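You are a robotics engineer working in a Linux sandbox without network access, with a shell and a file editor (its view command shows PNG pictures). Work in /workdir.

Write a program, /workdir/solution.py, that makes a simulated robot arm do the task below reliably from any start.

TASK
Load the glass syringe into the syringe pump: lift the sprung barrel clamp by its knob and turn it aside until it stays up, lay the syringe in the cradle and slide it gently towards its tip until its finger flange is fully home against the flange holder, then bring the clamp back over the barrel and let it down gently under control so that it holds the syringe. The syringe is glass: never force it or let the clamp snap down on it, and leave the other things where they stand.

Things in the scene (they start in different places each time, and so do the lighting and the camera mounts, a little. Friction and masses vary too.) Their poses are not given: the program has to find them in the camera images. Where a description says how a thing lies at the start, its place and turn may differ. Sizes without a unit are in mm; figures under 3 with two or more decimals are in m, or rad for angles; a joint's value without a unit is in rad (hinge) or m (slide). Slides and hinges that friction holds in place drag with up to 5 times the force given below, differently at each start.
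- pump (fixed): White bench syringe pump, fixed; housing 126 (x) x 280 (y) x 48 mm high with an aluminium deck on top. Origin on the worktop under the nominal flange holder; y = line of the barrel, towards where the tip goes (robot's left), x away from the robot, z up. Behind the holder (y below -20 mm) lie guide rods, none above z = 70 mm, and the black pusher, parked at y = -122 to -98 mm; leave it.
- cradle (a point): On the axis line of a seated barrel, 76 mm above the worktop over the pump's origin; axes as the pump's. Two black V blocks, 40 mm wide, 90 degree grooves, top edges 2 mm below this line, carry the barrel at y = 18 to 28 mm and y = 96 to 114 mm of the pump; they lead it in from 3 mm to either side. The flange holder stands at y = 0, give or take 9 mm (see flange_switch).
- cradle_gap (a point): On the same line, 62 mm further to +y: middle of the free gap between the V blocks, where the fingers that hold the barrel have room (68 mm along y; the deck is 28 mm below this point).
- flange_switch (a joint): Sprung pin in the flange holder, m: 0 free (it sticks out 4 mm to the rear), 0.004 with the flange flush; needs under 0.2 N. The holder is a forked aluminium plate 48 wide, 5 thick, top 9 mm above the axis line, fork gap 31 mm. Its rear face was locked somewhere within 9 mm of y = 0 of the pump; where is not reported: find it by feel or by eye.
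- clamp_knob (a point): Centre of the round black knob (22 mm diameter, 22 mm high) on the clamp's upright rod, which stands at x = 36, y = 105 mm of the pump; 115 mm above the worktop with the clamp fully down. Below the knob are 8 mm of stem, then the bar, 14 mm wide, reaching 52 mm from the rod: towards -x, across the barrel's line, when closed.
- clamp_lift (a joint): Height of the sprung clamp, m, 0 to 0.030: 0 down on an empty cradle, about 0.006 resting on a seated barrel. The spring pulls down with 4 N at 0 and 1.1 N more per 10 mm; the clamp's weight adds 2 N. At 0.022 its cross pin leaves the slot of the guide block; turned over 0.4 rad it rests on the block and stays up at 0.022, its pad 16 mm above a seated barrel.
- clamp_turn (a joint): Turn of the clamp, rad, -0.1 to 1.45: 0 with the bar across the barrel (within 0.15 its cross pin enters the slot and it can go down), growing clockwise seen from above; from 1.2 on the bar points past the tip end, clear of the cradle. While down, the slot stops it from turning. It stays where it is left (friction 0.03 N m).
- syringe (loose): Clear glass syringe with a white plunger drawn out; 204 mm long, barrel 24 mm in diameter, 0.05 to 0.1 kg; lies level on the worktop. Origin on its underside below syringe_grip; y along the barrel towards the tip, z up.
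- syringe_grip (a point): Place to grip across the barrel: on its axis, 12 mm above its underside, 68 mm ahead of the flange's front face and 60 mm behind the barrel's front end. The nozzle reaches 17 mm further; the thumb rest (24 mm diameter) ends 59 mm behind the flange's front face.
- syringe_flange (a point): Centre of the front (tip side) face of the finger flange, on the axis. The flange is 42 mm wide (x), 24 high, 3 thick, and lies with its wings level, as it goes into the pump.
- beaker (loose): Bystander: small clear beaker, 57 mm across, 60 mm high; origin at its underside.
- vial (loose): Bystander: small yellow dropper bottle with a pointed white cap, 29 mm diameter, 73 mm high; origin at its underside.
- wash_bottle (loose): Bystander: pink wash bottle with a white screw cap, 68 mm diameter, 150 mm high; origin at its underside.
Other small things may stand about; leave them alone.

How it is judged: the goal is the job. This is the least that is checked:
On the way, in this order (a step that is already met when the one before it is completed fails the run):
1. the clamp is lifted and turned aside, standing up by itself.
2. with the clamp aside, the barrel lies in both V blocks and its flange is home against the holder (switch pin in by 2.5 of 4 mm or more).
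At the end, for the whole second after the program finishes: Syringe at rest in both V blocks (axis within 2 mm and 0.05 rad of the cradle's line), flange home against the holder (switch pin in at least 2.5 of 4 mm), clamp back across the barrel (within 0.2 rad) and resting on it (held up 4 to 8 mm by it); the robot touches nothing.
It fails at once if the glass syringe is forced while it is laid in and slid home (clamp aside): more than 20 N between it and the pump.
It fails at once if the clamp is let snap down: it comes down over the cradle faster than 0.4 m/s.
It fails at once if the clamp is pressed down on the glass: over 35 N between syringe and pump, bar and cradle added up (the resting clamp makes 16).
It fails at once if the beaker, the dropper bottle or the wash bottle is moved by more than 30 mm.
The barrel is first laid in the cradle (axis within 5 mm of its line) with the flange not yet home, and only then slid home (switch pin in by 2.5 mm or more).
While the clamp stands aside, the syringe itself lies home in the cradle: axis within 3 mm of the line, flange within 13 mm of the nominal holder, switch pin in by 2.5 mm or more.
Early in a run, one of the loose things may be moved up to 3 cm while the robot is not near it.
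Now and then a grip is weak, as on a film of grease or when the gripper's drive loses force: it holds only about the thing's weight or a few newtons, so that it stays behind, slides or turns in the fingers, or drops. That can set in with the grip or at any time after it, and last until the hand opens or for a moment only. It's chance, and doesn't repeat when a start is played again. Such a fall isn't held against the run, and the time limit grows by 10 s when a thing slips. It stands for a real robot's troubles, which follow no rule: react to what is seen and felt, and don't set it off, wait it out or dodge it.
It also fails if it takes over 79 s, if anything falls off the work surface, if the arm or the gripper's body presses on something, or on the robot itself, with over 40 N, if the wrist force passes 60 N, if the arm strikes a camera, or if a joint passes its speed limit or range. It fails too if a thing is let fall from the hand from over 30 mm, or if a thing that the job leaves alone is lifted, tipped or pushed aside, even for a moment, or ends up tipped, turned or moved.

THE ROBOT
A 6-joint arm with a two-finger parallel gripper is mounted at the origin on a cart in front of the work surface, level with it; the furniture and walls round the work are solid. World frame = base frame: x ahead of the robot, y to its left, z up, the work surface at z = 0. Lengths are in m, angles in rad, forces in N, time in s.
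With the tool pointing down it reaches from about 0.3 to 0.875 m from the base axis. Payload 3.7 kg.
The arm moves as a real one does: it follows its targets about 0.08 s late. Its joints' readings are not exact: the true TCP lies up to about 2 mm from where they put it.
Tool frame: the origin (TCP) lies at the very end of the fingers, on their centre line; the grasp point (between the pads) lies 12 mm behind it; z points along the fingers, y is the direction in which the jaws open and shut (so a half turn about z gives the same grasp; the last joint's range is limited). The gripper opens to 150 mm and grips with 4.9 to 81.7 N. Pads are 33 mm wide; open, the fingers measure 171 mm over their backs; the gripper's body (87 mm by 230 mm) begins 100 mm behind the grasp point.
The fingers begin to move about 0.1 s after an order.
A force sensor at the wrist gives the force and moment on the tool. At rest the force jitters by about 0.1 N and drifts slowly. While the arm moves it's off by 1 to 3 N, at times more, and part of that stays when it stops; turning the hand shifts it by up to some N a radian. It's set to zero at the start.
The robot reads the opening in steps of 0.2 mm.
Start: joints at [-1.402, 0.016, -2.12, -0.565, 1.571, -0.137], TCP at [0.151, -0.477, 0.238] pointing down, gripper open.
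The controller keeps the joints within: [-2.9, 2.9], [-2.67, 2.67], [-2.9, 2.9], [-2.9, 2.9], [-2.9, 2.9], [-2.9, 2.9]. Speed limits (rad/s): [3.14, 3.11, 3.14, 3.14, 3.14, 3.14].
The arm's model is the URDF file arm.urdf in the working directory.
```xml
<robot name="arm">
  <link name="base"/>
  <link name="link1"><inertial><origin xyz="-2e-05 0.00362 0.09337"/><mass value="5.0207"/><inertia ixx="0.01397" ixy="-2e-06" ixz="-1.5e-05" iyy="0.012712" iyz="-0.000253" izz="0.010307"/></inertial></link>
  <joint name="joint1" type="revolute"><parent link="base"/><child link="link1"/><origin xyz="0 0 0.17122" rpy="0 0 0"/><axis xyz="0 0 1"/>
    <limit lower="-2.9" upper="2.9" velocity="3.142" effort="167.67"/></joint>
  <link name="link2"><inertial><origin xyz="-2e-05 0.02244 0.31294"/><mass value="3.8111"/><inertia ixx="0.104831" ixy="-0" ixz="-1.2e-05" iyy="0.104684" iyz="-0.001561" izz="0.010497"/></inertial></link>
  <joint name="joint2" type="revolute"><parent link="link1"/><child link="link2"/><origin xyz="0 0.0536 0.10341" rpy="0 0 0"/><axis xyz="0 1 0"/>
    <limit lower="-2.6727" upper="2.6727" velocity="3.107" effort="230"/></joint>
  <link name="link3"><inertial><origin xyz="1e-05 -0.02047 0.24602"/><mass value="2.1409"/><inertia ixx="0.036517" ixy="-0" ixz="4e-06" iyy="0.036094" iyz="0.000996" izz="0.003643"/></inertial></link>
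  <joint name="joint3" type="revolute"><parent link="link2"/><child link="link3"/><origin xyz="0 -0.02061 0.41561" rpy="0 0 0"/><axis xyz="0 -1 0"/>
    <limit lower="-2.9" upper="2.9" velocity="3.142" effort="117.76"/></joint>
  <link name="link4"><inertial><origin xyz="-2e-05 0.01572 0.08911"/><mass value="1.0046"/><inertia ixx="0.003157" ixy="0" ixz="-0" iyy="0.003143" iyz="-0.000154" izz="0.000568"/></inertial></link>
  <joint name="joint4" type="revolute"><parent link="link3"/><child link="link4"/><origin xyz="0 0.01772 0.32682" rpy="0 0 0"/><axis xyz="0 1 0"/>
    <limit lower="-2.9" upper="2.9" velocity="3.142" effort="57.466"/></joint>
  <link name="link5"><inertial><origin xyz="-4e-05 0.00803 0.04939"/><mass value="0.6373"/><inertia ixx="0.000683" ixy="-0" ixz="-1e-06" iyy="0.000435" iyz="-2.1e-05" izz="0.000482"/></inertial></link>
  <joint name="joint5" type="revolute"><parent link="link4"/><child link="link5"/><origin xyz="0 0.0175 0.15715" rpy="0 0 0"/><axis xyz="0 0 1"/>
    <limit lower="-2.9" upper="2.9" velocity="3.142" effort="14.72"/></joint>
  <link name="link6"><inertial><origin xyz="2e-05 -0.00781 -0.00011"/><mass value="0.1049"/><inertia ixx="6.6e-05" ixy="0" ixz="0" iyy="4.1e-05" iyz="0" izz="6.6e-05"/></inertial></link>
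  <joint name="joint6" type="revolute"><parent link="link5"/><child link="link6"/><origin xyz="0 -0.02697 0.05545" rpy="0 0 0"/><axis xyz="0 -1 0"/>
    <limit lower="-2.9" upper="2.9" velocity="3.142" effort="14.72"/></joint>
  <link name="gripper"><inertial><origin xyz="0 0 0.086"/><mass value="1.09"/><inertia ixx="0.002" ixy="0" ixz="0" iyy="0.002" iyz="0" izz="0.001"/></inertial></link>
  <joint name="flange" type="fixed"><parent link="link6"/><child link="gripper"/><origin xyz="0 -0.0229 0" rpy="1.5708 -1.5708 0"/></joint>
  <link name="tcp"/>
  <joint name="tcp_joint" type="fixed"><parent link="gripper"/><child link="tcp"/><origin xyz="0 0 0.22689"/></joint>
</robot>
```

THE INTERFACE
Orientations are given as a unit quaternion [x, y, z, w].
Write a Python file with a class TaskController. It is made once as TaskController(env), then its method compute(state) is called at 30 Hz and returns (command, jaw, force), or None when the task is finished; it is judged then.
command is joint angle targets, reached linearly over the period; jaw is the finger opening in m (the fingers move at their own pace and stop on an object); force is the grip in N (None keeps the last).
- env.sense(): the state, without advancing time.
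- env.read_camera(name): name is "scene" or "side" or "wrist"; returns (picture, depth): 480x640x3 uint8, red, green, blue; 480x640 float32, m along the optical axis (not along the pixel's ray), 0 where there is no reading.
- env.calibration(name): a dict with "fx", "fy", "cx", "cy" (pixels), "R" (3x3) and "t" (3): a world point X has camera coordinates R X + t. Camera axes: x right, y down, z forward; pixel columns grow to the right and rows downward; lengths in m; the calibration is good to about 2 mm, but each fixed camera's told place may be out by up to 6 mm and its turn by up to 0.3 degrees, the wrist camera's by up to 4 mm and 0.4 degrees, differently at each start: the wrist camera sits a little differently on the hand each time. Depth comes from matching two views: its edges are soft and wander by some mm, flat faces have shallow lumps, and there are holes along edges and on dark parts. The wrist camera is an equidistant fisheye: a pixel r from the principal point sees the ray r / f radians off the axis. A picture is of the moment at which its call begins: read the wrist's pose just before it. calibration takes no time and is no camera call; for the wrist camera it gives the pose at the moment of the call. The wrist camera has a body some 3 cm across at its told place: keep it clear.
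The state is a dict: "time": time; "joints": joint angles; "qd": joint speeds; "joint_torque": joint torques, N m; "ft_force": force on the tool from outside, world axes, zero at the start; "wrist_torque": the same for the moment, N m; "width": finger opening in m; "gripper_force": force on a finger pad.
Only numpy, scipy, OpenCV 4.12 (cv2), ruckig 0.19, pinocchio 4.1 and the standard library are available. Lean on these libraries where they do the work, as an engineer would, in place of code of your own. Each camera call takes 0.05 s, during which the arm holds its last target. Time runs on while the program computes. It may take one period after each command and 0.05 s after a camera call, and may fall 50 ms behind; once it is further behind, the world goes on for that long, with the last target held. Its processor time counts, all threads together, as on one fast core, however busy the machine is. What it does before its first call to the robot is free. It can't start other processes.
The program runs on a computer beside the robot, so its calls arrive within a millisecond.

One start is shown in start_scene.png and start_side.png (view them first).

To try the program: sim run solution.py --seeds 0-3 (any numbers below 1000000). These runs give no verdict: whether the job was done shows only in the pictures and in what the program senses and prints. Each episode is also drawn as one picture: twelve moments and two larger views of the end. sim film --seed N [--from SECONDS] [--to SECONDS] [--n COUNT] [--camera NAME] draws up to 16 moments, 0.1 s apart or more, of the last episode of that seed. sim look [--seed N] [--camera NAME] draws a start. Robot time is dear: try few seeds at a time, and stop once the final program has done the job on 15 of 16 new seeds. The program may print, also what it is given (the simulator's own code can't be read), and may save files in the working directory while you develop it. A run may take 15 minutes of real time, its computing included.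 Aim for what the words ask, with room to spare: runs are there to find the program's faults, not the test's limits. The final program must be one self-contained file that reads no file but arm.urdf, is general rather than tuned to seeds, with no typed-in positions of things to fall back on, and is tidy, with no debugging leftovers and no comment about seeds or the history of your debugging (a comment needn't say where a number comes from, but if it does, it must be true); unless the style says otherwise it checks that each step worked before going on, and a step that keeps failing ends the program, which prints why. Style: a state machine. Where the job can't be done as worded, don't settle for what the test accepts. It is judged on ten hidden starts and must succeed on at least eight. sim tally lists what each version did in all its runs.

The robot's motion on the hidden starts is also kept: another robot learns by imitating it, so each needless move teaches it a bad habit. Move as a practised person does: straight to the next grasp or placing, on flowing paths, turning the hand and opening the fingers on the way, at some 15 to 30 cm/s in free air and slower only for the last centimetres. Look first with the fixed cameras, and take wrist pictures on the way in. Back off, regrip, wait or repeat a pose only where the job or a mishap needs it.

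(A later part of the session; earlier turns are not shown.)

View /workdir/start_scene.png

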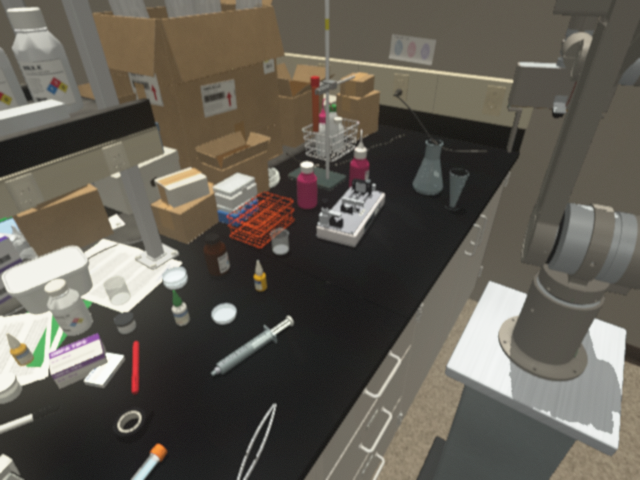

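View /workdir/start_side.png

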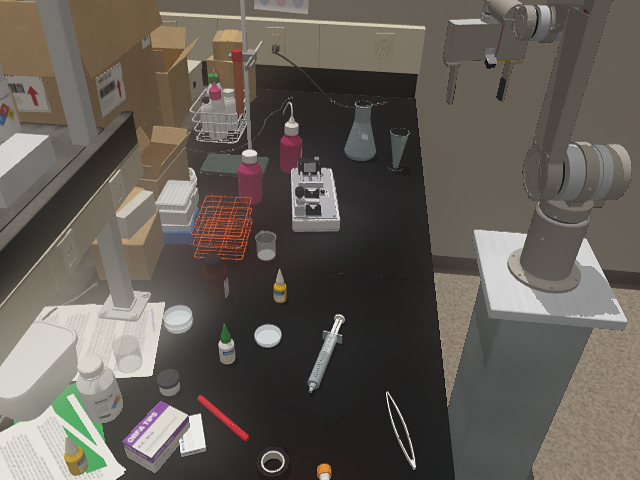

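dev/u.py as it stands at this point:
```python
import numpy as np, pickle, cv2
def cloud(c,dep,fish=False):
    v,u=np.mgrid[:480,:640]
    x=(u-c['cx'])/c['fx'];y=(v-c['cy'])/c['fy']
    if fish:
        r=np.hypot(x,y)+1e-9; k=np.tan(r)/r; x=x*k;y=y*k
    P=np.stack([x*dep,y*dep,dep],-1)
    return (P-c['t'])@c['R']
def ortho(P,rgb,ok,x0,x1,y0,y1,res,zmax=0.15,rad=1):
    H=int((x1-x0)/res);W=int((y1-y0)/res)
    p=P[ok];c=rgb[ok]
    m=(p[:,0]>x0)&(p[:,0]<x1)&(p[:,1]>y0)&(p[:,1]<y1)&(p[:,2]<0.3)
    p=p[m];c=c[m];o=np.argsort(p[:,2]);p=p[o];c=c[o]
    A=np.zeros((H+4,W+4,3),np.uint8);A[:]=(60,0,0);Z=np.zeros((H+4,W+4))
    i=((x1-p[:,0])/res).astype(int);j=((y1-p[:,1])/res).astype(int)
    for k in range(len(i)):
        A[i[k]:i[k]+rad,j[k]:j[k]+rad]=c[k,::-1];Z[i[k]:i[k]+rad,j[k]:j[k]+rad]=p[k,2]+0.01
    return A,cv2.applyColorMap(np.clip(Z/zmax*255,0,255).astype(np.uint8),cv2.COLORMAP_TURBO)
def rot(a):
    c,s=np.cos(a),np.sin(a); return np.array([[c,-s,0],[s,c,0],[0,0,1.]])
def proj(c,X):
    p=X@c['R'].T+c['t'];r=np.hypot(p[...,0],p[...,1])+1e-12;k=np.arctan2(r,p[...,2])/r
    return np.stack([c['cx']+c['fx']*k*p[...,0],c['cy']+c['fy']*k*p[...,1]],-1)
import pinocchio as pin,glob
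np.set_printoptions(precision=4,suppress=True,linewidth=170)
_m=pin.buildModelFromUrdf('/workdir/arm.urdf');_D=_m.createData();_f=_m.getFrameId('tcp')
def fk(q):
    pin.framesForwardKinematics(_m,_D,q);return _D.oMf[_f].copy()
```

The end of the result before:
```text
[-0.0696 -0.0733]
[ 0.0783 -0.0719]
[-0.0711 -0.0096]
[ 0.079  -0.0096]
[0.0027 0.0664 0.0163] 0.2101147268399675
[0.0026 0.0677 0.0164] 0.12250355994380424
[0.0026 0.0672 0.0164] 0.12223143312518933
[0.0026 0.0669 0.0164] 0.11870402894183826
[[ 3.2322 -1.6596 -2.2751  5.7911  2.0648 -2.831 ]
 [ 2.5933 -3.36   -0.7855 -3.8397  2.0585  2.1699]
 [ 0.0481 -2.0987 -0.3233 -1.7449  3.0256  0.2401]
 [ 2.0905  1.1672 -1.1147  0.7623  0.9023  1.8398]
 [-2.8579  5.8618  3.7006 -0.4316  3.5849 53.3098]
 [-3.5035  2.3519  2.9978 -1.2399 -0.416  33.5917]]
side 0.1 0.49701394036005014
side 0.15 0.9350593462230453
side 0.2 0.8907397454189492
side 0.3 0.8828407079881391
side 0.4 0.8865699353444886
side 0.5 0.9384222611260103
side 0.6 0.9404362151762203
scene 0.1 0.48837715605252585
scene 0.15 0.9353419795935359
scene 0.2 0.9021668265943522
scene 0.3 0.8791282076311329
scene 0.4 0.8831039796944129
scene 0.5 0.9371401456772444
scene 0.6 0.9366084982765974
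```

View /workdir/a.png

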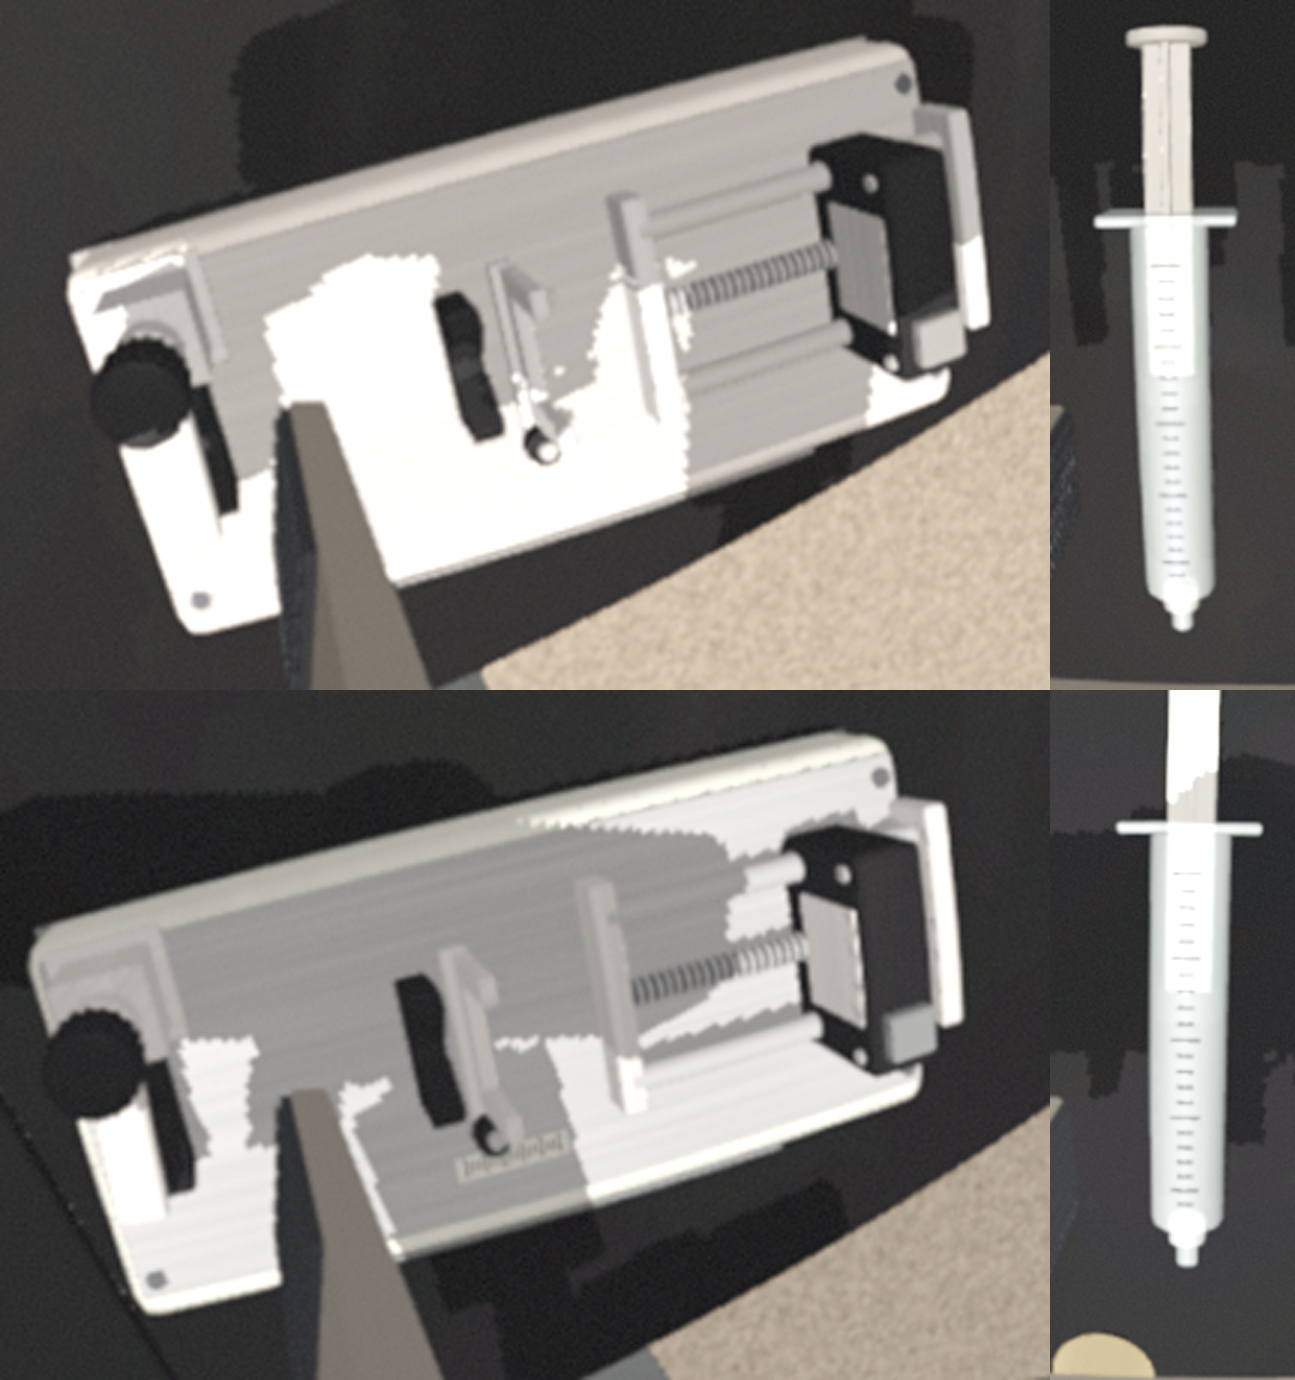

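```bash
cd /workdir/dev; cat > v7.py <<'E'
from u import *
from scipy.optimize import least_squares
from scipy.spatial.transform import Rotation as Ro
import itertools
F=sorted(glob.glob('../data/t_*'))
def box(x,y,z):return np.array(list(itertools.product(x,y,z)),float)
def pad(g,w,sg):
    t0,t,L,a0,a1,zt=g
    return np.vstack([box((-a0,a0),(sg*(w/2+t0),sg*(w/2+t)),(zt,)),box((-a1,a1),(sg*(w/2+t0),sg*(w/2+t)),(-L,))])
def house(g):
    hx,y0,y1,z0,z1=g;return box((-hx,hx),(y0,y1),(z0,z1))
VB=box((-.02,.02),(.018,.028),(.048,.074))
def cam(st,c,m,world,dz=0):
    T=fk(st['joints']);R=T.rotation.T@c['R'].T;o=T.rotation.T@(-c['R'].T@c['t']-T.translation)+m[:3]
    R=Ro.from_rotvec(m[3:6]).as_matrix()@R
    if world:R=T.rotation@R;o=T.rotation@o+T.translation+[0,0,dz]
    return dict(c,R=R.T,t=-R.T@o)
items=[];X=[];tables=[]
for i,f in enumerate(F):
    p,y,L=pickle.load(open(f,'rb'));X.append(np.r_[np.zeros(6),p[1],p[2]-(.005 if i==0 else -.003),p[3]+(.03 if i==0 else 0),0])
    for sg in(1,-1):items.append((i,L[0],sg))
    for k in(1,2,3,4):
        items+=[(i,L[k],'h'),(i,L[k],'v')]
        W=cloud(L[k][2],L[k][4],True);m=(L[k][4]>0)&(abs(W[...,2])<.008)&(W[...,0]>.3);tables.append((i,L[k],W[m][::1500]@L[k][2]['R'].T+L[k][2]['t']))
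for s in (4,5):
    d=pickle.load(open(f'../data/g{s}.pkl','rb'));X.append(np.zeros(10))
    for sg in(1,-1):items.append((s,('',d['st'])+d['wrist'],sg))
g0=np.r_[0.0005,.0026,.07,.013,.0165,-.001, .063,-.14,.14,.005,.044];x=np.r_[g0,np.ravel(X)];x0=x.copy()
sig=np.r_[.001,.001,.01,.003,.002,.001,.001,.01,.01,.01,.01,np.tile([.002]*3+[.004]*3+[1,1,1,.001],6)]
def verts(x,it):
    i,l,k=it;m=x[11+10*i:21+10*i]
    if k in(1,-1):return cam(l[1],l[2],m,0),pad(x[:6],l[1]['width'],k)
    return cam(l[1],l[2],m,1,m[9]),(house(x[6:11]) if k=='h' else VB)@rot(m[8]).T+[m[6],m[7],0]
for reach in(10,8,5,3,2,2):
    obs=[];ims={}
    for it in items:
        c,V=verts(x,it);p=V@c['R'].T+c['t'];h=cv2.convexHull((p[:,:2]/p[:,2:]).astype(np.float32),returnPoints=False).ravel();W=[];Tn=[]
        for a,b in zip(h,np.roll(h,-1)):
            ln=np.linalg.norm(proj(c,V[a])-proj(c,V[b]));n=int(ln/(5 if it[2]=='h' else 2.5))
            for s in (np.arange(n)+.5)/max(n,1):
                if min(s,1-s)*ln<(10 if it[2]=='h' else 2):continue
                w=np.zeros(len(V));w[a]=1-s;w[b]=s;W.append(w);Tn.append(V[b]-V[a])
        W=np.array(W);P=W@V;u=proj(c,P);t=proj(c,P+1e-3*np.array(Tn))-u;n=t[:,::-1]*[1,-1];n/=np.linalg.norm(n,axis=1)[:,None]
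        if it[2]=='h':n=-n
        k=np.arange(-reach-1,reach+1.01,.125);U=(u[:,None]+n[:,None]*k[:,None]).astype(np.float32)
        pr=cv2.remap(it[1][3][...,0].astype(np.float32),U[...,0],U[...,1],cv2.INTER_CUBIC,borderMode=cv2.BORDER_REPLICATE);g=pr[:,16:]-pr[:,:-16]
        ok=g.max(1)>20;uu=u+n*k[8:-8][g.argmax(1)][:,None]
        obs.append((it,W[ok],uu[ok],n[ok]))
        if it[0] in(0,3):
            im=ims.setdefault((it[0],it[1][0]),cv2.resize(it[1][3][...,::-1],None,fx=2,fy=2))
            for a in u:cv2.circle(im,tuple(np.int32(a*2+1)),1,(0,0,255),-1)
    def parts(x):
        r=[]
        for it,W,u,n in obs:
            c,V=verts(x,it);r.append(((proj(c,W@V)-u)*n).sum(1)/.5)
        return r
    def res(x):
        r=parts(x)
        for i,l,p in tables:
            m=x[11+10*i:21+10*i];c=cam(l[1],l[2],m,1,m[9]);r.append(((p-c['t'])@c['R'])[:,2]/.003)
        r=np.concatenate(r);return np.r_[np.sign(r)*np.sqrt(np.log1p(r*r)),(x-x0)/sig]
    x=least_squares(res,x,x_scale=.001,max_nfev=12).x;print(x[:11]*1000)
print(x[11:].reshape(-1,10)*1000);np.save('mount.npy',x)
print([(o[0][2],round(float(np.median(r))*.5,2),round(float(np.median(abs(r)))*.5,2)) for o,r in zip(obs,parts(x))])
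I=[v[:760,200:1200] for k,v in ims.items() if k[0]==0 and k[1]!='moving'];cv2.imwrite('../a.png',np.vstack([np.hstack(I[:2]),np.hstack(I[2:])]))
E
time OMP_NUM_THREADS=1 python v7.py
```

View /workdir/a.png

```text
[   0.8545    3.2027   64.2637   14.9574   14.8304   -0.3701   63.5956 -146.0567  139.5838    9.2361   38.544 ]
[   1.0307    3.0974   64.5092   15.2056   15.1921    0.2591   63.6115 -146.3729  139.6074    8.9311   38.3296]
[   0.9933    3.0938   64.4699   15.1598   15.1793    0.0004   63.6568 -146.1675  139.8228    9.167    38.3866]
[   0.9571    3.0565   64.5116   15.1434   15.16      0.0333   63.7541 -146.007   139.9841    9.523    38.2816]
[   0.7908    2.8372   64.8169   15.1604   15.1644   -0.3296   63.853  -145.8717  139.8083   10.0687   38.6037]
[   0.7767    2.8638   64.7771   15.1266   15.1341   -0.3669   63.8686 -145.8544  139.8474   10.2169   38.6279]
[[   2.2959   -1.3058   -0.4491    7.6329    0.9305   -2.6464  396.303  -198.4633 -177.5313    0.4958]
 [   1.6403   -2.3914    1.2379   -1.0983    0.4099    6.0817  433.672   -75.8059 -215.9922   -1.0747]
 [  -1.018    -1.4494    1.5796    0.2987    2.3138    2.6013  534.9651  -82.1358   34.4556    0.0645]
 [   0.8098    1.2333    0.5208    0.1892    2.1788    2.7315  623.9549  -54.4855  197.4997    0.2435]
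 [  -1.2517   -1.521    -3.0034   -0.0181    0.3081    3.957    -0.        0.        0.        0.    ]
 [  -3.0752   -2.3841   -1.4187    2.558    -1.4656   -1.4509    0.        0.        0.        0.    ]]
[(1, 0.01, 0.13), (-1, 0.0, 0.12), ('h', 0.24, 0.48), ('v', 1.99, 1.99), ('h', 0.11, 0.75), ('v', 0.56, 0.56), ('h', 0.01, 0.12), ('v', 0.53, 0.53), ('h', 0.02, 0.27), ('v', 1.39, 1.39), (1, -0.02, 0.23), (-1, -0.01, 0.15), ('h', -0.25, 0.43), ('v', 0.48, 0.48), ('h', 0.12, 0.48), ('v', 0.66, 0.66), ('h', 0.0, 0.26), ('v', 0.91, 0.96), ('h', -0.14, 0.27), ('v', 0.09, 0.21), (1, 0.01, 0.13), (-1, -0.01, 0.12), ('h', -0.16, 0.38), ('v', 1.12, 1.12), ('h', 0.01, 0.63), ('v', 0.51, 0.51), ('h', 0.13, 0.25), ('v', 0.89, 1.22), ('h', 0.13, 0.31), ('v', 0.77, 0.77), (1, 0.02, 0.13), (-1, -0.03, 0.1), ('h', -0.14, 0.26), ('v', 1.16, 1.21), ('h', -0.37, 0.64), ('v', -0.06, 0.2), ('h', -0.0, 0.14), ('v', 0.81, 0.94), ('h', 0.01, 0.23), ('v', 1.18, 1.18), (1, 0.01, 0.11), (-1, 0.01, 0.11), (1, 0.01, 0.12), (-1, -0.01, 0.12)]

real	0m15.851s
user	0m15.065s
sys	0m0.500s
```

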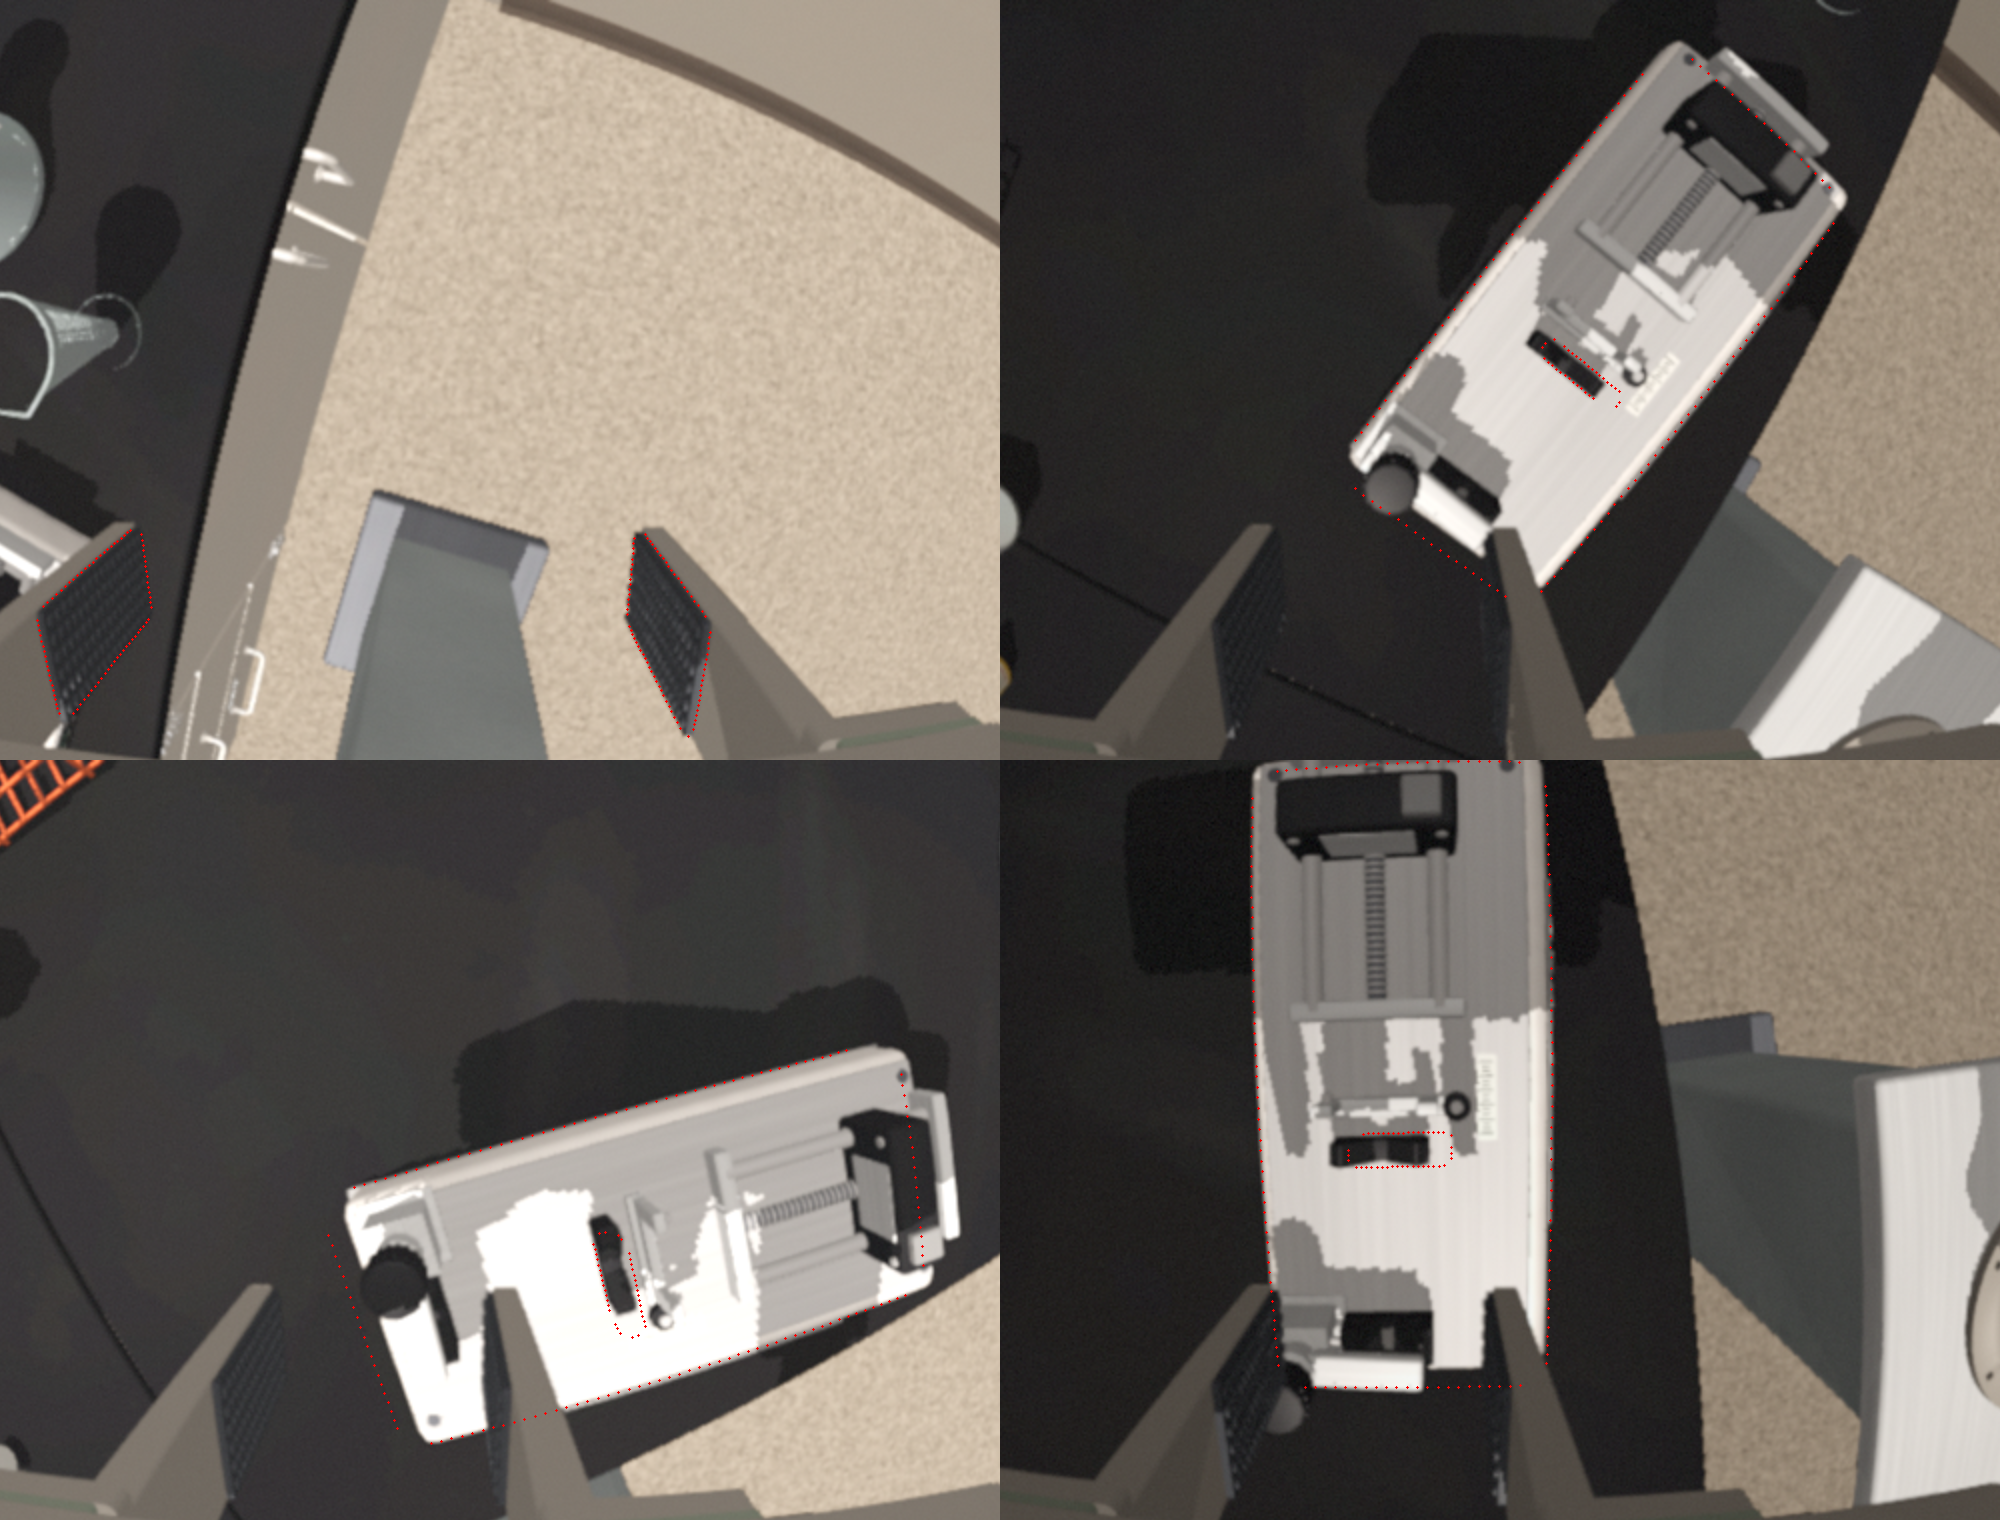

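```bash
cd /workdir/dev; python - <<'E'
s=open('v7.py').read()
s=s.replace("t0,t,L,a0,a1,zt=g","t0,t,L,a0,_,zt=g;a1=a0")
s=s.replace("hx,y0,y1,z0,z1=g;return box((-hx,hx)","cx,_,hx,y0,y1,z0,z1=g;return box((cx-hx,cx+hx)").replace("house(x[6:11])","house(x[4:11])")
s=s.replace("0.0005,.0026,.07,.013,.0165,-.001, .063,-.14,.14,.005,.044","0.0008,.0028,.065,.015,-.008,0, .063,-.152,.128,.008,.042")
s=s.replace("p[1],p[2]-(.005 if i==0 else -.003),p[3]+(.03 if i==0 else 0),0","np.array([[.404,-.2,-.1775],[.4415,-.0775,-.216],[.543,-.082,.034],[.632,-.053,.1975]][i]),0").replace("(10,8,5,3,2,2)","(8,6,4,3,2,2)")
s+='''
for it in items:
    if it[2]=='h' and it[1][0] in('k200','k150'):
        c,_=verts(x,it);m=x[11+10*it[0]:21+10*it[0]];P=(cloud(c,it[1][4],True)[it[1][4]>0]-[m[6],m[7],0])@rot(m[8])
        K=P[(np.hypot(P[:,0]-.036,P[:,1]-.105)<.018)&(abs(P[:,2]-.126)<.003)];print(K.mean(0))
'''
open('v7.py','w').write(s)
E
time OMP_NUM_THREADS=1 python v7.py
```

View /workdir/a.png

```text
[   1.1148    2.8566   64.9076   15.3931   -8.0108    0.7135   63.5602 -151.5607  129.0983    9.1265   38.8427]
[   0.9314    2.7534   64.9847   15.3583   -7.7102    0.1043   63.4598 -151.4081  128.911     9.4493   39.1035]
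[   1.0516    2.9889   64.6064   15.299    -7.7523    0.2965   63.3747 -151.481   128.9485    8.3311   39.0688]
[   1.1068    3.1938   64.2158   15.2155   -7.8484    0.3257   63.3292 -151.5296  129.0412    7.6057   38.9506]
[   1.0986    3.1607   64.2957   15.2232   -7.8795    0.3818   63.3415 -151.4782  129.014     7.6754   38.9708]
[   1.1193    3.19     64.241    15.2229   -7.9508    0.409    63.35   -151.5024  129.0438    7.5629   38.8686]
[[   2.7944   -1.7263   -0.5357    5.3666    0.2983   -3.5925  404.5029 -199.2187 -176.6268    0.7649]
 [   2.0896   -2.6113    1.1691   -2.4224    0.1084    5.7067  441.6967  -78.0144 -215.0458   -0.7286]
 [  -0.6394   -1.2593    1.5455    0.4529    2.1864    3.3548  543.3188  -81.9104   34.5296   -0.1101]
 [   1.0713    1.6502    0.461     0.7625    2.5106    4.7797  632.1883  -53.1875  196.2882    0.1214]
 [  -0.9255   -1.4179   -3.0842   -0.0081    0.5887    4.1957    0.       -0.       -0.        0.    ]
 [  -2.7416   -2.3274   -1.5047    2.5353   -1.1952   -1.6041    0.        0.        0.        0.    ]]
[(1, 0.02, 0.13), (-1, 0.03, 0.13), ('h', 0.37, 0.48), ('v', 1.82, 1.82), ('h', 0.13, 0.25), ('v', 0.43, 0.43), ('h', 0.13, 0.24), ('v', 1.62, 1.62), ('h', -0.0, 0.35), ('v', 1.19, 1.19), (1, -0.01, 0.14), (-1, -0.0, 0.12), ('h', -0.1, 0.25), ('v', 0.64, 0.64), ('h', 0.13, 0.38), ('v', 0.62, 0.62), ('h', 0.02, 0.14), ('v', 0.94, 0.94), ('h', -0.25, 0.38), ('v', 0.63, 0.63), (1, -0.0, 0.14), (-1, -0.02, 0.11), ('h', -0.06, 0.24), ('v', 0.76, 0.76), ('h', 0.13, 0.25), ('v', 0.56, 0.62), ('h', 0.11, 0.13), ('v', 0.85, 0.85), ('h', -0.0, 0.24), ('v', 0.75, 0.75), (1, -0.11, 0.13), (-1, -0.01, 0.14), ('h', 0.13, 0.24), ('v', 0.92, 0.92), ('h', -0.15, 0.27), ('v', 0.12, 0.25), ('h', -0.01, 0.14), ('v', 0.71, 0.83), ('h', -0.02, 0.4), ('v', 1.32, 1.32), (1, -0.0, 0.12), (-1, -0.0, 0.12), (1, 0.03, 0.12), (-1, 0.0, 0.12)]
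[0.0372 0.1028 0.1254]
[0.0378 0.1037 0.1254]
[0.0368 0.103  0.1259]
[0.0384 0.1036 0.1256]
[0.0367 0.1034 0.1254]
[0.0376 0.1039 0.1254]
[0.0368 0.1034 0.1256]
[0.0378 0.1041 0.1255]

real	0m13.175s
user	0m12.764s
sys	0m0.533s
```

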